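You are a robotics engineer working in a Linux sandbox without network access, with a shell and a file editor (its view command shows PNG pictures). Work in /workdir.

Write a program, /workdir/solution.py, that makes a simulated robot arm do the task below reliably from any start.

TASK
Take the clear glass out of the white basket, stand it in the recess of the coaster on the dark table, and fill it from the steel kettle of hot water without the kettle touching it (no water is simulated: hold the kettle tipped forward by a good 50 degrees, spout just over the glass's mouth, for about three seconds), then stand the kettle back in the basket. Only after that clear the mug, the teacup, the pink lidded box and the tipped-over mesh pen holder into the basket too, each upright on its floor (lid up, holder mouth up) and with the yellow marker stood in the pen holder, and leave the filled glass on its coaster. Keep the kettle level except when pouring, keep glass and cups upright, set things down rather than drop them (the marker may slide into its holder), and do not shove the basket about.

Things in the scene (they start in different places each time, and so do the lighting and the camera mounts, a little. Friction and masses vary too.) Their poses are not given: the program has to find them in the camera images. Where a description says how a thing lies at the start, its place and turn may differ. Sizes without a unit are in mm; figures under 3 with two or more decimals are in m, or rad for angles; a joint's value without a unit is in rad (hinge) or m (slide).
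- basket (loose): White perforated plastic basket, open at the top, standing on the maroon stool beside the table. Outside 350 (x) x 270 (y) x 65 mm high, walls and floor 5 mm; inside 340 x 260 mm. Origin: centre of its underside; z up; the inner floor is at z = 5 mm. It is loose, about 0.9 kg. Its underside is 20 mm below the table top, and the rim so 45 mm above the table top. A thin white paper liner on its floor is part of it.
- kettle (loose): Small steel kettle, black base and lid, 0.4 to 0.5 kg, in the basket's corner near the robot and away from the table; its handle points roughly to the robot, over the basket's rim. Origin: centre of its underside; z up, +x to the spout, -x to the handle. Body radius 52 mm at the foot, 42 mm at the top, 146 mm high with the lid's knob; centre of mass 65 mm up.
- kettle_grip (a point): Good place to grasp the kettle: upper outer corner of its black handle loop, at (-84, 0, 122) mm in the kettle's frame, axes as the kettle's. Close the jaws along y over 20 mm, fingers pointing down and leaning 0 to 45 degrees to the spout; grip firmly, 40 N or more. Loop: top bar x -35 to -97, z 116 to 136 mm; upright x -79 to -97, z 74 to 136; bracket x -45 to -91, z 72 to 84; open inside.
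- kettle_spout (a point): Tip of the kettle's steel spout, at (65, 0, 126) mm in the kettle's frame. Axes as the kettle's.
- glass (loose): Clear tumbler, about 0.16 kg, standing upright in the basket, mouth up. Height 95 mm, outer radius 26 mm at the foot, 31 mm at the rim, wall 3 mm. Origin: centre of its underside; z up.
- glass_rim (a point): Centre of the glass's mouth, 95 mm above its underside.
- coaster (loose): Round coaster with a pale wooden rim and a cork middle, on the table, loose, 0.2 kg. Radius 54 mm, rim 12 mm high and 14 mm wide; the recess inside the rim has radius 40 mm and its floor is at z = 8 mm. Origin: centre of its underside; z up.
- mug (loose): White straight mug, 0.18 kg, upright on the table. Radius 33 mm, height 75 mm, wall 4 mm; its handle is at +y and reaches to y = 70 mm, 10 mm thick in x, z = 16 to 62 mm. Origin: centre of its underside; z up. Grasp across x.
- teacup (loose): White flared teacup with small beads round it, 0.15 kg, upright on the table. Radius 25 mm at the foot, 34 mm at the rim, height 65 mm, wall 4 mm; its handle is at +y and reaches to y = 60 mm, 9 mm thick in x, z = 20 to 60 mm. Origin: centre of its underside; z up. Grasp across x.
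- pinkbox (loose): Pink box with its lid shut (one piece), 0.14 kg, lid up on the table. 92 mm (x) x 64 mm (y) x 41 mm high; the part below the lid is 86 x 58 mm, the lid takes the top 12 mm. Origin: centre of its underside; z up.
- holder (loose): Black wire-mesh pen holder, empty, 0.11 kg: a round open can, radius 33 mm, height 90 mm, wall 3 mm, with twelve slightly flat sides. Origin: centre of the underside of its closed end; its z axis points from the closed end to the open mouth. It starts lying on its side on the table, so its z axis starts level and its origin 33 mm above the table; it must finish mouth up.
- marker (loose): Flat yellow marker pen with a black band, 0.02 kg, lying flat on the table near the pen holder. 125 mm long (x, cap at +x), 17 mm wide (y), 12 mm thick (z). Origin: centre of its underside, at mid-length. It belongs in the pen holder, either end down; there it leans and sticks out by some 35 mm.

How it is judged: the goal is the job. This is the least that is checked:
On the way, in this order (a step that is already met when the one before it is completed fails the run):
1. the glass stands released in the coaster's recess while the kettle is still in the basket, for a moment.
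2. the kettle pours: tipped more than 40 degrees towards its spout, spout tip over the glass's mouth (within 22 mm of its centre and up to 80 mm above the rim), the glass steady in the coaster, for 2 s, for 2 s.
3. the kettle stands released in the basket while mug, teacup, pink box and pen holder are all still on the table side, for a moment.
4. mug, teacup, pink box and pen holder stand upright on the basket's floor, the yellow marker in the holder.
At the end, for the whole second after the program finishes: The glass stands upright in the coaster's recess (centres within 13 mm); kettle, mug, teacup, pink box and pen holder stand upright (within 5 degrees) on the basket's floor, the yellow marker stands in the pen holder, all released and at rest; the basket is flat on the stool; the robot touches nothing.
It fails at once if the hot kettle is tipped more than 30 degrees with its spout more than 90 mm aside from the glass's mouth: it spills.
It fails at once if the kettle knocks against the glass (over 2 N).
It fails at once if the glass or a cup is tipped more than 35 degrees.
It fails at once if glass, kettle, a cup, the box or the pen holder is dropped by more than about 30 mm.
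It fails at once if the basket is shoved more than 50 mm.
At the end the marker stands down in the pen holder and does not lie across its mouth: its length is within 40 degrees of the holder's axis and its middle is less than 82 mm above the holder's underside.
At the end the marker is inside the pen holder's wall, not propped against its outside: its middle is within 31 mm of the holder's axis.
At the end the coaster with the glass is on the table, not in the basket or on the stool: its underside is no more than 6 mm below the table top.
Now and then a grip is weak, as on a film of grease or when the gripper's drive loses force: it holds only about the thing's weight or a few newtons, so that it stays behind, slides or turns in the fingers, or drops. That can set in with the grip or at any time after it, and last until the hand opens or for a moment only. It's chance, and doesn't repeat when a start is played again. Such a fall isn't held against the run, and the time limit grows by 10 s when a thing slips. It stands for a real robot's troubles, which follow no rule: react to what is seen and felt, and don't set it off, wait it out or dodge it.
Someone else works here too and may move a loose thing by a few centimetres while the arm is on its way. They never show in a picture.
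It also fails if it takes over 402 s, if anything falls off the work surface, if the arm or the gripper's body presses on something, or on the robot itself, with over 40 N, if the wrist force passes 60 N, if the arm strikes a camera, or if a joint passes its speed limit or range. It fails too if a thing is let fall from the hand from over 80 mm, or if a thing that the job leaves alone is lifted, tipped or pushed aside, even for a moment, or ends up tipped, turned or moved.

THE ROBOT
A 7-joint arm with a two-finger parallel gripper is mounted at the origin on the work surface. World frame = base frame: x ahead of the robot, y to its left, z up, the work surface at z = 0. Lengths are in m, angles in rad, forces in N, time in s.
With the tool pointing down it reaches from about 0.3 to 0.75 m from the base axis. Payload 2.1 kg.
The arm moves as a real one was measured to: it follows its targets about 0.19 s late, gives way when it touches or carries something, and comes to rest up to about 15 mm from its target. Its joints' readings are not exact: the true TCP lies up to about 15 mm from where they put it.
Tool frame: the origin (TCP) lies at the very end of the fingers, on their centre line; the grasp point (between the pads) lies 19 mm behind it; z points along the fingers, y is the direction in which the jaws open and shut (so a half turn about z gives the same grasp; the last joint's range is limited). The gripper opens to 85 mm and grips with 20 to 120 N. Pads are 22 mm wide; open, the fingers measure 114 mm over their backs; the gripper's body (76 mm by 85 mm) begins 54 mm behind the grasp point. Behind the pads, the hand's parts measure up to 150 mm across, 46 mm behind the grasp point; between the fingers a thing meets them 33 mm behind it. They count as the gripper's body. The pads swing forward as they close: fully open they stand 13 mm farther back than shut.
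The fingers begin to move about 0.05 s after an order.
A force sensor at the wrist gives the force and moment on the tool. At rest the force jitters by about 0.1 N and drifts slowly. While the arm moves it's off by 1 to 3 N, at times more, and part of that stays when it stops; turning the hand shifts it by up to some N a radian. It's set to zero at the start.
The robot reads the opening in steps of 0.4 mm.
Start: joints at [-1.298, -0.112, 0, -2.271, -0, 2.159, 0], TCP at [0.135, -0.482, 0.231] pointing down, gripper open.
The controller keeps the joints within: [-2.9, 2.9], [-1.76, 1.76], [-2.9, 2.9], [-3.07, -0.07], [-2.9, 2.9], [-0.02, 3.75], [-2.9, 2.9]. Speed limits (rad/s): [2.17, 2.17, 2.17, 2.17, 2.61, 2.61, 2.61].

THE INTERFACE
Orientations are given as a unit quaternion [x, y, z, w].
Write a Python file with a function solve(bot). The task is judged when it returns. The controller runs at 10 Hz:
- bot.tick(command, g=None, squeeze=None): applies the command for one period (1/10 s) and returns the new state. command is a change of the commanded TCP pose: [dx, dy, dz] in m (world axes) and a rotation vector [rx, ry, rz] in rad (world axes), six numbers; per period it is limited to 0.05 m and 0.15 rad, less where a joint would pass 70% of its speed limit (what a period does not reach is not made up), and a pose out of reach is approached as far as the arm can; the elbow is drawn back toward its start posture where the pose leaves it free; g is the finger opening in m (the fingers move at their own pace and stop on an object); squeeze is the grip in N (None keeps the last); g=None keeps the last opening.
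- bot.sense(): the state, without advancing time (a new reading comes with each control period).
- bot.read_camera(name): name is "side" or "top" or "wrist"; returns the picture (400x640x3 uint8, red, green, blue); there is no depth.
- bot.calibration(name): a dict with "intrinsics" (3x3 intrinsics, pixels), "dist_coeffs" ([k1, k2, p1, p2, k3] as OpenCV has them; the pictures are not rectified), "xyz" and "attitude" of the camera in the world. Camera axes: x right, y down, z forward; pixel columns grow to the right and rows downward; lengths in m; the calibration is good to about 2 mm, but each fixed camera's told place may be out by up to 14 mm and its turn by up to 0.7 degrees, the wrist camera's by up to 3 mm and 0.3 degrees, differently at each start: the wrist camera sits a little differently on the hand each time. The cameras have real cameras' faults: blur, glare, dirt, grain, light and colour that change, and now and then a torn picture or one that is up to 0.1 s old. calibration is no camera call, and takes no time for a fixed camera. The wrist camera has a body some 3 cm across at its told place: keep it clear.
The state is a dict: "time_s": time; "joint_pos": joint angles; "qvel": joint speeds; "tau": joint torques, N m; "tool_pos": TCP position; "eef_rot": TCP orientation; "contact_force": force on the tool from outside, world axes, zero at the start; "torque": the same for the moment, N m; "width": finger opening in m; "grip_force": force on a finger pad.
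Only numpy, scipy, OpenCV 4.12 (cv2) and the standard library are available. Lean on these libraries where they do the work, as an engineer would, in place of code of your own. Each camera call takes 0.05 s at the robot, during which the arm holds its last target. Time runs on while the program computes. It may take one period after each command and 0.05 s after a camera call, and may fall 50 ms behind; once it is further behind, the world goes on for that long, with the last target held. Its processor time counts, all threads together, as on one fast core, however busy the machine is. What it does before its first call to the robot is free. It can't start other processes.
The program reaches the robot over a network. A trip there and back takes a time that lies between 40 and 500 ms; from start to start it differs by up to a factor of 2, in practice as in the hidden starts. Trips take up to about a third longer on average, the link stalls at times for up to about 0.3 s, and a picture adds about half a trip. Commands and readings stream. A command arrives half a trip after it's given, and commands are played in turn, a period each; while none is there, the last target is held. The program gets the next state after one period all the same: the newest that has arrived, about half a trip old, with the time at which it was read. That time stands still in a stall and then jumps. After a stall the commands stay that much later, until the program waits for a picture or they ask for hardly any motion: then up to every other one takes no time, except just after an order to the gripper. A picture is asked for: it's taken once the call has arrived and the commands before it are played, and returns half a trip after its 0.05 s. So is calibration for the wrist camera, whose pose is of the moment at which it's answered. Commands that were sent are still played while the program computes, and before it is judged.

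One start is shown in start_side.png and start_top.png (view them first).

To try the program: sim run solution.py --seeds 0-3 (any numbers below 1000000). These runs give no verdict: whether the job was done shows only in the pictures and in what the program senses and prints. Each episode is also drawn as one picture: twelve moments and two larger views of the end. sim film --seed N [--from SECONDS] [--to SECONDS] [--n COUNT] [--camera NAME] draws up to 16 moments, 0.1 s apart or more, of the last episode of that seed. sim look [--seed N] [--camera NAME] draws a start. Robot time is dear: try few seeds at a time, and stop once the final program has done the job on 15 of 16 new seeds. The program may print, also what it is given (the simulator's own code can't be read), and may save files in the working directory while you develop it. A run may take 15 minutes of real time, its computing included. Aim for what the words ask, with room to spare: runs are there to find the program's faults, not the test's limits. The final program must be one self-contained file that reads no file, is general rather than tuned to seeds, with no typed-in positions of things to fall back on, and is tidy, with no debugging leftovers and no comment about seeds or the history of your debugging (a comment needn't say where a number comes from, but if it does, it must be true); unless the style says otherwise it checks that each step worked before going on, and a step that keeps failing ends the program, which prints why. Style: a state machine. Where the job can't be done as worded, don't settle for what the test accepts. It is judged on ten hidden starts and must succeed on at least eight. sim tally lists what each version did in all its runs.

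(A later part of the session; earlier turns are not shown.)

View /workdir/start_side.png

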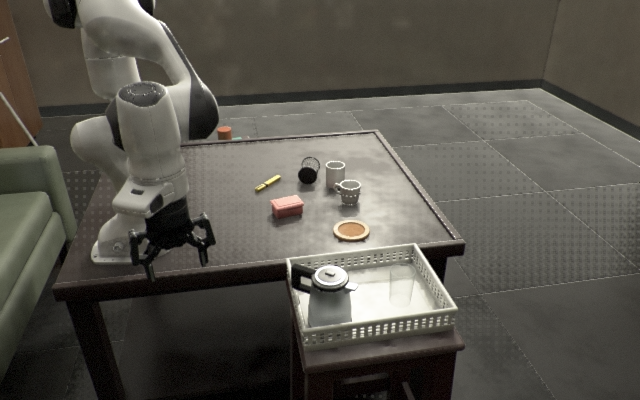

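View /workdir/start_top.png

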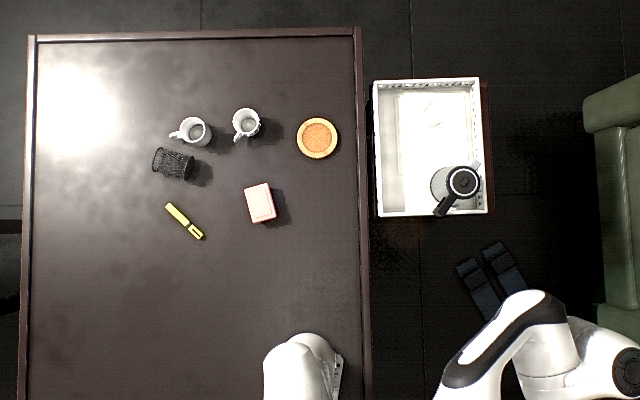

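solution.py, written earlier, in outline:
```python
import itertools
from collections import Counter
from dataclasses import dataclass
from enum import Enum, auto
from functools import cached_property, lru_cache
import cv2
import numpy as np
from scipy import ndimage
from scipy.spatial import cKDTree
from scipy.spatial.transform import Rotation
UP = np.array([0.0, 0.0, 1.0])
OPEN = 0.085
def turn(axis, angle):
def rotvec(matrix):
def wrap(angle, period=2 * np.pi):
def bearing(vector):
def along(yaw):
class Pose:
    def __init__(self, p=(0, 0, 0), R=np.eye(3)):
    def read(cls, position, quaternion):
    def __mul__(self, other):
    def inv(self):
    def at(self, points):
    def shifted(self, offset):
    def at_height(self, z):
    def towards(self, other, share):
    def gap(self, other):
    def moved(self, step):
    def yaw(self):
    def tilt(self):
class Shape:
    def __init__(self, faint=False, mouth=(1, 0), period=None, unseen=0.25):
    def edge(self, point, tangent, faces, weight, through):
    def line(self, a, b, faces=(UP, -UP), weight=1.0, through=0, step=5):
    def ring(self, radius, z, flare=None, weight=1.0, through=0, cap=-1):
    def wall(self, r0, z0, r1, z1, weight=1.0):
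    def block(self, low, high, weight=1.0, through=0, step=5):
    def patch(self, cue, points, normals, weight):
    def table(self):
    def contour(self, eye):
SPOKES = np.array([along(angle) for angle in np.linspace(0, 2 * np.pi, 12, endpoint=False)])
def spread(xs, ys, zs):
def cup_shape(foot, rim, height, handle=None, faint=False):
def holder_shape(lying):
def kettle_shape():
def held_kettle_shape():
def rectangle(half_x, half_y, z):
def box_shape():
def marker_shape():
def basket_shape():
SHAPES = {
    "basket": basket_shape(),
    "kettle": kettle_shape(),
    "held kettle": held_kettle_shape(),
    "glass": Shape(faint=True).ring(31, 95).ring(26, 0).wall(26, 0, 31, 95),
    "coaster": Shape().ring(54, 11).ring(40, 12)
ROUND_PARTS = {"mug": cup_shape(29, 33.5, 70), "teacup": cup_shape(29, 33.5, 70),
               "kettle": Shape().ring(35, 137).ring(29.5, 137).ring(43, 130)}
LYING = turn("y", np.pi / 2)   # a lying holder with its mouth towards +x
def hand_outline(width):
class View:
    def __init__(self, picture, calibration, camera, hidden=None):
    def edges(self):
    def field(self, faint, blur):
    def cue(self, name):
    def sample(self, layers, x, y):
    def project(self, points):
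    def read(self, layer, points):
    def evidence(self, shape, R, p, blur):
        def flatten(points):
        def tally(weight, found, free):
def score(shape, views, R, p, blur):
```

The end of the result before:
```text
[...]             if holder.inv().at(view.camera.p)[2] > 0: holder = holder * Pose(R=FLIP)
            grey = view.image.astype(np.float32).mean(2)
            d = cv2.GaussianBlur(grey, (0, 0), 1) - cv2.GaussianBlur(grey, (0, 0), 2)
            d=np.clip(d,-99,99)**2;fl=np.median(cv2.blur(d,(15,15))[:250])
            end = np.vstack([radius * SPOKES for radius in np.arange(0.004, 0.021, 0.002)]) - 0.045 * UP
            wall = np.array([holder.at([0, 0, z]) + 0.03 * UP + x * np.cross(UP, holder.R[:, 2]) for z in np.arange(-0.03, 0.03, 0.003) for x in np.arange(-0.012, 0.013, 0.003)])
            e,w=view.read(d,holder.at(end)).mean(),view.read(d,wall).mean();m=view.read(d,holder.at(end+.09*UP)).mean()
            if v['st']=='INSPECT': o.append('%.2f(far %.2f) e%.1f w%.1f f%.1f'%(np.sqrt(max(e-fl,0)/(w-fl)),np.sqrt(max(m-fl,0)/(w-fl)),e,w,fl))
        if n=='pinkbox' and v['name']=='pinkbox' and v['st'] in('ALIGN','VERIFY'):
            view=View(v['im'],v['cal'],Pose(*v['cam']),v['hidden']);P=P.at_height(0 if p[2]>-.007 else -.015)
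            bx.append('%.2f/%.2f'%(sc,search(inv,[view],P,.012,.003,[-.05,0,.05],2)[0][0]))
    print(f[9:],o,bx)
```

```bash
cd /workdir; sed -n 322,392p dev/task.py; ls data | head -50; sim tally; cat dev/summ.py | head -50; cat dev/show.py
```

```text

    def run(self):
        state = State.SURVEY
        while state is not State.DONE:
            try:
                state = getattr(self, state.name.lower())()
            except Trouble as trouble:
                subject = self.name or "survey"
                self.failures[subject] += 1
                self.say(f"{subject}, {state.name}: {trouble}")
                if self.failures[subject] >= self.TRIES:
                    self.say(f"giving up on the {subject} after {self.TRIES} tries: {trouble}")
                    return
                self.trouble = trouble, state
                state = State.RECOVER if self.name else State.SURVEY
        self.say("done")

    def say(self, text):
        print(f"{self.arm.state['time_s']:6.1f} s  {text}")

    # ---- moving about

    def travel(self, goal):
        """Up, across at the lowest height that clears everything, and down."""
        arm, start = self.arm, self.arm.goal
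        if flat_distance(start.p, goal.p) < 0.012 and np.linalg.norm(start.gap(goal)[3:]) < 0.15:
            arm.move(goal, speed=0.15)
            return
        hull, speed, spin = hand_hull(OPEN), 0.35, 1.2
        if self.grip:
            hull = np.vstack([hand_hull(self.plan.opening), self.held.at(HULLS[self.name])])
            speed, spin = (0.25, 0.8) if self.name == "kettle" else (0.3, 1.2)
        height, bend = plan_route(self.scene, hull, start, goal, detours=bool(self.grip))
        if height > start.p[2]:
            arm.move(within_reach(start.at_height(height)), 0.25)
        if height <= goal.p[2]:
            arm.move(goal, speed, spin, bend=bend)
            return
        arm.move(within_reach(goal.at_height(height)), speed, spin, bend=bend)
        if arm.move(goal, 0.15, felt=arm.feeler(9)):
            arm.back_off(0.04)
            raise Trouble("met something on the way down")

    def view_from(self, tool):
        self.travel(tool)
        return self.arm.look()

    def viewpoint(self, tool):
        """A viewing pose; after a failure it is another, so that glare falls elsewhere."""
        tries = self.failures[self.name or "survey"]
        return within_reach(tool.shifted(0.04 * min(tries, 1) * along(2.4 * tries)))

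    def table_views(self):
        points = TABLE_VIEWPOINTS
        if self.name and self.arm.goal.p[1] < 0.1:
            points = points[::-1]
        return [self.view_from(self.viewpoint(Pose(point, pointing(0)))) for point in points]

    def basket_view(self, ahead=0.06):
        """A view from so low over the basket that the exposure suits its white floor."""
        basket = self.scene.things["basket"]
        tool = Pose(basket.at([ahead, 0.015, 0.19]), pointing(basket.yaw, -0.2))
        return self.view_from(self.viewpoint(tool))

    # ---- the thing in the hand

    @property
    def held(self):
        return self.grip and self.grip.pose

    def has_left(self):
c_0.pkl
c_316338.pkl
c_334781.pkl
c_346880.pkl
e316338.pkl
e343739.pkl
f319035.pkl
f323091.pkl
f330445.pkl
f334781.pkl
f335923.pkl
f346880.pkl
lock
r0.pkl
r311123.pkl
r316338.pkl
r319035.pkl
r323091.pkl
r330445.pkl
r334781.pkl
r335923.pkl
r343739.pkl
r346880.pkl
r352268.pkl
r354075.pkl
r357905.pkl
sc_e316338.pkl
sc_e343739.pkl
sc_f319035.pkl
sc_f323091.pkl
sc_f330445.pkl
sc_f334781.pkl
sc_f335923.pkl
sc_f346880.pkl
version 1, dev/p0.py: 1 runs, on seeds 0; peak wrist force 1 N, highest fall 0 mm, largest shift of a thing to be left alone 0 mm
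version 2, dev/p1.py: 2 runs, on seeds 0-1; peak wrist force 19 N, highest fall 0 mm, largest shift of a thing to be left alone 0 mm
version 3, dev/p2.py: 6 runs, on seeds 2-5,9,11; peak wrist force 2 N, highest fall 0 mm, largest shift of a thing to be left alone 0 mm
version 4, dev/logged.py: 1 runs, on seeds 1; peak wrist force 9 N, highest fall 6 mm, largest shift of a thing to be left alone 0 mm
version 5, dev/logged.py: 3 runs, on seeds 0,2-3; peak wrist force 11 N, highest fall 2 mm, largest shift of a thing to be left alone 0 mm
version 6, dev/logged.py: 4 runs, on seeds 0,3-5; peak wrist force 10 N, highest fall 6 mm, largest shift of a thing to be left alone 0 mm
version 7, dev/injected.py: 2 runs, on seeds 6-7; peak wrist force 40 N, highest fall 167 mm, largest shift of a thing to be left alone 1 mm
version 8, dev/logged.py: 4 runs, on seeds 8-11; peak wrist force 11 N, highest fall 6 mm, largest shift of a thing to be left alone 0 mm
The program as it stands hasn't run.
from util import *
from collections import defaultdict
for f in sys.argv[1:]:
    L=load(f);print('==',f,len(L['views']),'views');row=defaultdict(list)
    for j,n,sc,p,R,h in L['fits']:
        v=L['views'][j];old=v['things'].get(n)
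        d=1000*np.linalg.norm((old[0]-p)[:2]) if old else 0
        if h: row[v['name']].append('H:'+('none' if h=='none' else '%.0f/%.0f'%(h[0]*1000,np.degrees(h[1]))))
        elif v['name'] is None or n==v['name'] or d>9 or v['hidden'] is None or (v['name'],n) in(('marker','holder'),('glass','coaster')): row[v['name']].append('%d%s:%s %.2f d%.0f'%(j,v['st'][:2],n[:4],sc,d))
    for k,x in row.items(): print(' ',k,' | '.join(x))
    print('  grasp err',[(np.round(np.linalg.norm(t['err'][:2])*1000).item()) for t in L['ticks'] if t['k'].get('g')==0])
    fz=[(round(t['time_s']),t['st'],round(float(np.linalg.norm(t['contact_force'])))) for t in L['ticks'] if np.linalg.norm(t['contact_force'][:2])>3.5];print('  side force',sorted(set(fz)))
from util import *
sys.path.insert(0,'..')
from solution import *
L=load(sys.argv[1])
a,b=(int(x) for x in sys.argv[2:4]) if len(sys.argv)>3 else (0,99)
out=[]
for i,v in enumerate(L['views']):
    if not a<=i<b: continue
    V=View(v['im'],v['cal'],Pose(*v['cam']),v['hidden']);im=V.image[...,::-1].copy();txt=[]
    for j,n,sc,p,R,h in L['fits']:
        if j==i:
            P=Pose(p,R);draw(im,V,SHAPES['held kettle' if n=='kettle' else n] if h else shape_of(n,P),P,(255,0,255) if h else (0,0,255) if sc>sure(n) else (255,128,0))
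            old=v['things'].get(n)
            txt.append('%s%s %.2f%s'%('H:' if h else '',n,sc,(' none' if h=='none' else ' %.0fmm %.0fd'%(h[0]*1000,np.degrees(h[1]))) if h else ' d%.0f'%(1000*np.linalg.norm((old[0]-p)[:2])) if old else ''))
    t='%d %.1f %s %s'%(i,v['s']['time_s'],v['name'],v['st']);print(t,' | '.join(txt))
    cv2.putText(im,t,(5,390),0,.7,(0,255,0),2);out.append(im)
mont(out,4 if len(out)>9 else 3,'a.png',.75 if len(out)>9 else 1)
print('cpu',L['ev'][-1][3]-L['ev'][0][3])
```

```bash
cd /workdir/dev; cat holds.py; python3 holds.py $(ls ../data/r3*.pkl | sed 's/.*\/r//;s/.pkl//'); ls -lt ../data/r*.pkl; python3 t8.py; cat util.py | head -30
```

```text
from util import *
for f in sys.argv[1:]:
    L=load(f);cur=[];o=[]
    for t in L['ticks']:
        if t['st'] in('LIFT','AIM','POUR','CARRY','SET_DOWN'): cur.append(t)
        elif cur:
            n=[e for e in L['ev'] if e[0]<=cur[2]['time_s']][-1][2];g=[c['grip_force'] for c in cur];w=[c['width']*1000 for c in cur]
            o.append('%s@%.0f g%.0f-%.0f w%.1f-%.1f'%(n[:4],cur[0]['time_s'],min(g),max(g),min(w),max(w)));cur=[]
    print(f,' | '.join(o))
311123 glas@23 g54-54 w59.8-59.8 | kett@43 g117-118 w18.3-18.3 | mug@85 g0-59 w50.6-67.5 | mug@100 g30-57 w65.3-66.4 | pink@124 g0-56 w18.7-67.2 | pink@136 g56-58 w63.1-63.1 | teac@159 g55-56 w64.6-64.6 | hold@189 g0-57 w54.7-69.0 | hold@207 g58-59 w65.0-65.0 | hold@225 g57-58 w65.0-65.3 | mark@255 g0-52 w0.0-19.5 | mark@274 g5-53 w15.4-16.9
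316338 glas@24 g54-55 w59.8-59.8 | kett@47 g107-109 w18.3-18.3 | teac@95 g55-55 w64.6-64.6 | pink@119 g55-56 w63.1-63.1 | mug@145 g60-60 w63.5-63.5 | hold@175 g55-56 w65.3-65.3 | mark@216 g52-52 w15.4-15.4
319035 glas@22 g54-54 w59.5-59.5 | kett@42 g117-123 w18.3-18.3 | mug@83 g58-59 w63.5-63.5 | teac@105 g55-56 w64.6-64.6 | pink@128 g55-57 w63.1-63.1 | hold@153 g57-63 w65.0-65.0 | hold@170 g15-62 w65.0-65.7 | mark@199 g52-52 w15.4-15.4
323091 glas@25 g54-55 w59.1-59.1 | kett@49 g117-118 w18.3-18.3 | mug@93 g60-61 w63.5-63.5 | pink@118 g57-57 w63.1-63.1 | teac@142 g55-56 w64.6-64.6 | hold@172 g58-59 w65.0-65.0 | mark@203 g52-52 w15.4-15.4
330445 glas@24 g54-55 w60.6-60.6 | kett@44 g117-118 w18.3-18.3 | mug@86 g59-60 w63.5-63.5 | teac@109 g55-56 w64.6-64.6 | pink@130 g56-57 w63.1-63.1 | hold@158 g57-57 w65.3-65.3 | mark@188 g52-52 w15.4-15.4
334781 glas@25 g54-55 w60.6-60.6 | kett@47 g107-109 w18.3-18.3 | pink@92 g55-56 w63.1-63.1 | teac@117 g55-56 w64.6-64.6 | mug@141 g59-60 w63.5-63.5 | hold@169 g58-59 w65.0-65.0 | hold@186 g56-56 w65.3-65.3 | mark@217 g52-52 w15.4-15.4
335923 glas@25 g54-54 w59.1-59.1 | kett@49 g116-118 w18.3-18.3 | pink@90 g56-56 w63.1-63.1 | teac@117 g55-56 w64.6-64.6 | mug@142 g59-61 w63.5-63.5 | hold@173 g57-58 w65.0-65.0 | mark@204 g52-52 w15.4-15.4
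343739 glas@21 g54-55 w59.8-59.8 | kett@41 g117-118 w18.3-18.3 | teac@79 g22-56 w64.6-65.3 | mug@100 g59-60 w63.5-63.5 | pink@124 g10-61 w62.8-63.9 | hold@149 g57-57 w65.3-65.3 | hold@166 g57-58 w65.0-65.0 | mark@194 g52-52 w15.4-15.4
346880 glas@25 g54-55 w60.6-60.6 | kett@49 g117-118 w18.3-18.3 | pink@91 g56-57 w63.1-63.1 | mug@116 g60-61 w63.5-63.5 | teac@147 g55-56 w64.6-64.6 | hold@178 g56-57 w65.0-65.0 | mark@209 g52-52 w15.4-15.4
352268 glas@26 g54-55 w60.6-60.6 | kett@51 g117-118 w18.3-18.3 | pink@95 g56-56 w63.1-63.1 | teac@121 g55-56 w64.6-64.6 | mug@147 g59-60 w63.5-63.5 | hold@178 g55-58 w65.0-65.3 | mark@210 g4-53 w15.4-16.9
354075 glas@24 g0-54 w59.5-63.5 | glas@34 g54-54 w59.5-59.5 | kett@54 g0-102 w18.3-22.4 | kett@64 g117-119 w18.3-18.3 | pink@105 g0-57 w47.7-67.2 | teac@132 g0-55 w59.1-68.6 | mug@155 g58-59 w63.5-63.5 | hold@183 g58-58 w65.0-65.0 | mark@212 g0-52 w0.0-19.5
357905 glas@25 g54-55 w60.6-60.6 | kett@45 g117-123 w18.3-18.3 | pink@84 g56-57 w63.1-63.1 | mug@107 g58-59 w63.9-63.9 | teac@131 g55-56 w65.0-65.0 | hold@158 g57-57 w65.0-65.0 | mark@196 g15-52 w15.4-16.5 | mark@209 g52-52 w15.4-15.4
-rw-r--r-- 1 agent agent 14141256 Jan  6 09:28 ../data/r352268.pkl
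-rw-r--r-- 1 agent agent 15987870 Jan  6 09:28 ../data/r357905.pkl
-rw-r--r-- 1 agent agent 15471605 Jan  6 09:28 ../data/r335923.pkl
-rw-r--r-- 1 agent agent 16115854 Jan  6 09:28 ../data/r323091.pkl
-rw-r--r-- 1 agent agent 19632098 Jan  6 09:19 ../data/r311123.pkl
-rw-r--r-- 1 agent agent 21211978 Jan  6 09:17 ../data/r354075.pkl
-rw-r--r-- 1 agent agent 15130852 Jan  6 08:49 ../data/r346880.pkl
-rw-r--r-- 1 agent agent 16930993 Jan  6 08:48 ../data/r343739.pkl
-rw-r--r-- 1 agent agent 16570025 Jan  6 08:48 ../data/r319035.pkl
-rw-r--r-- 1 agent agent 16072025 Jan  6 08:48 ../data/r330445.pkl
-rw-r--r-- 1 agent agent 66920183 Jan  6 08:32 ../data/r0.pkl
-rw-r--r-- 1 agent agent 42205879 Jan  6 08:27 ../data/r334781.pkl
-rw-r--r-- 1 agent agent 32949696 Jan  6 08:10 ../data/r316338.pkl
0.pkl [] []
311123.pkl ['0.02(far 0.53) e0.0 w44.6 f0.0', '0.02(far 0.51) e0.0 w32.8 f0.0'] ['0.65/0.46', '0.63/0.46', '0.63/0.47', '0.69/0.61']
316338.pkl ['0.08(far 0.80) e0.3 w33.6 f0.1'] ['0.79/0.65', '0.73/0.60']
319035.pkl ['0.07(far 0.81) e0.2 w35.7 f0.0'] ['0.68/0.57', '0.70/0.55']
323091.pkl ['0.12(far 0.81) e1.4 w80.1 f0.2'] ['0.70/0.58', '0.73/0.64']
330445.pkl ['0.10(far 0.64) e0.4 w32.6 f0.1'] ['0.75/0.60', '0.71/0.59']
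334781.pkl ['0.00(far 0.63) e0.0 w17.3 f0.0'] ['0.68/0.56', '0.77/0.64']
335923.pkl ['0.00(far 0.73) e0.1 w23.8 f0.1'] ['0.68/0.51', '0.74/0.58']
343739.pkl ['0.09(far 0.73) e0.8 w91.3 f0.2'] ['0.58/0.39', '0.67/0.53']
346880.pkl ['0.03(far 0.88) e0.1 w42.1 f0.0'] ['0.67/0.52', '0.72/0.61']
352268.pkl ['0.02(far 0.78) e0.0 w45.1 f0.0'] ['0.64/0.46', '0.78/0.63']
354075.pkl ['0.36(far 0.66) e4.6 w30.8 f0.7', '0.20(far 0.48) e1.9 w34.0 f0.6'] ['0.63/0.48', '0.63/0.67']
357905.pkl ['0.03(far 0.59) e0.1 w46.9 f0.0'] ['0.65/0.49', '0.75/0.68']
import pickle,glob,sys,time
import numpy as np,cv2
from mont import mont
np.set_printoptions(precision=4,suppress=True,linewidth=170)
def draw(im,view,shape,pose,col=(0,0,255),sc=1):
    eye=pose.inv().at(view.camera.p)[None].astype(np.float32)
    P,T,W=shape.contour(eye)
    for u in view.project(pose.at(P[0].T[W[0]>0])):
        if abs(u).max()<5000: cv2.circle(im,(int(round((u[0]+.5)*sc-.5)),int(round((u[1]+.5)*sc-.5))),1,col,-1)
def load(f):
    L=pickle.load(open(f if '/' in f else '../data/r%s.pkl'%f,'rb'))
    for v in L['views']:
        if v['im'].ndim<3: v['im']=cv2.imdecode(v['im'],1)
    return L
```

```bash
cd /workdir/dev; cat > t9.py <<'E'
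from util import *
sys.path.insert(0,'..')
from solution import *
side=Shape(period=np.pi).block((-44.5,-20,2),(44.5,20,61)).patch("pink", spread((-35, 0, 35), (-14, 0, 14), [61]), UP, 0.25)
for f in sorted(glob.glob('../data/r3*.pkl')):
    L=load(f);bx=[]
    for j,n,sc,p,R,h in L['fits']:
        v=L['views'][j];P=Pose(p,R)
        if h: continue
        if n=='pinkbox' and (v['name']=='pinkbox' and v['st'] in('ALIGN','VERIFY') or v['st']=='REVIEW'):
            view=View(v['im'],v['cal'],Pose(*v['cam']),v['hidden']);P=P.at_height(0 if p[2]>-.007 else -.015)
            bx.append('%.2f/%.2f'%(sc,search(side,[view],P,.027,.003,[-.05,0,.05],2)[0][0]))
    print(f[9:],bx)
E
python3 t9.py
```

```text
311123.pkl ['0.65/0.40', '0.63/0.40', '0.63/0.39', '0.69/0.52', '0.71/0.49']
316338.pkl ['0.79/0.57', '0.73/0.50']
319035.pkl ['0.68/0.46', '0.70/0.62', '0.72/0.63']
323091.pkl ['0.70/0.41', '0.73/0.55', '0.73/0.59']
330445.pkl ['0.75/0.47', '0.71/0.56', '0.72/0.68']
334781.pkl ['0.68/0.47', '0.77/0.57', '0.75/0.61']
335923.pkl ['0.68/0.43', '0.74/0.48', '0.74/0.54']
343739.pkl ['0.58/0.37', '0.67/0.59', '0.50/0.43']
346880.pkl ['0.67/0.42', '0.72/0.55', '0.80/0.64']
352268.pkl ['0.64/0.39', '0.78/0.54', '0.73/0.53']
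354075.pkl ['0.63/0.36', '0.63/0.47']
357905.pkl ['0.65/0.39', '0.75/0.55', '0.73/0.59']
```

```bash
cd /workdir/dev; python3 - <<'E'
from util import *
L=load('354075')
for j,n,sc,p,R,h in L['fits']:
    v=L['views'][j]
    if n=='pinkbox' and v['name']=='pinkbox': print(j,v['st'],sc,p,h)
E
python3 show.py 354075 27 33
```

View /workdir/dev/a.png

```text
23 ALIGN 0.630330749444208 [0.5893 0.3563 0.0024] False
24 LIFT 0.2849515768387123 [0.5973 0.3633 0.026 ] (np.float64(0.0022276244676154187), np.float64(0.008894513221244632))
26 FIND 0.6994217612619706 [ 0.5906 -0.3658 -0.0153] False
27 ALIGN 0.6275640473878877 [ 0.6023 -0.3729 -0.013 ] False
27 123.4 pinkbox ALIGN pinkbox 0.63 d14
28 128.1 teacup ALIGN teacup 0.61 d1
29 133.6 teacup LIFT H:teacup 0.27 1mm 1d
30 139.8 teacup CARRY H:teacup 0.24 2mm 0d
31 147.1 teacup VERIFY teacup 0.31 d2
32 151.2 mug ALIGN mug 0.75 d3 | coaster 0.79 d2
cpu 30.311547151
```

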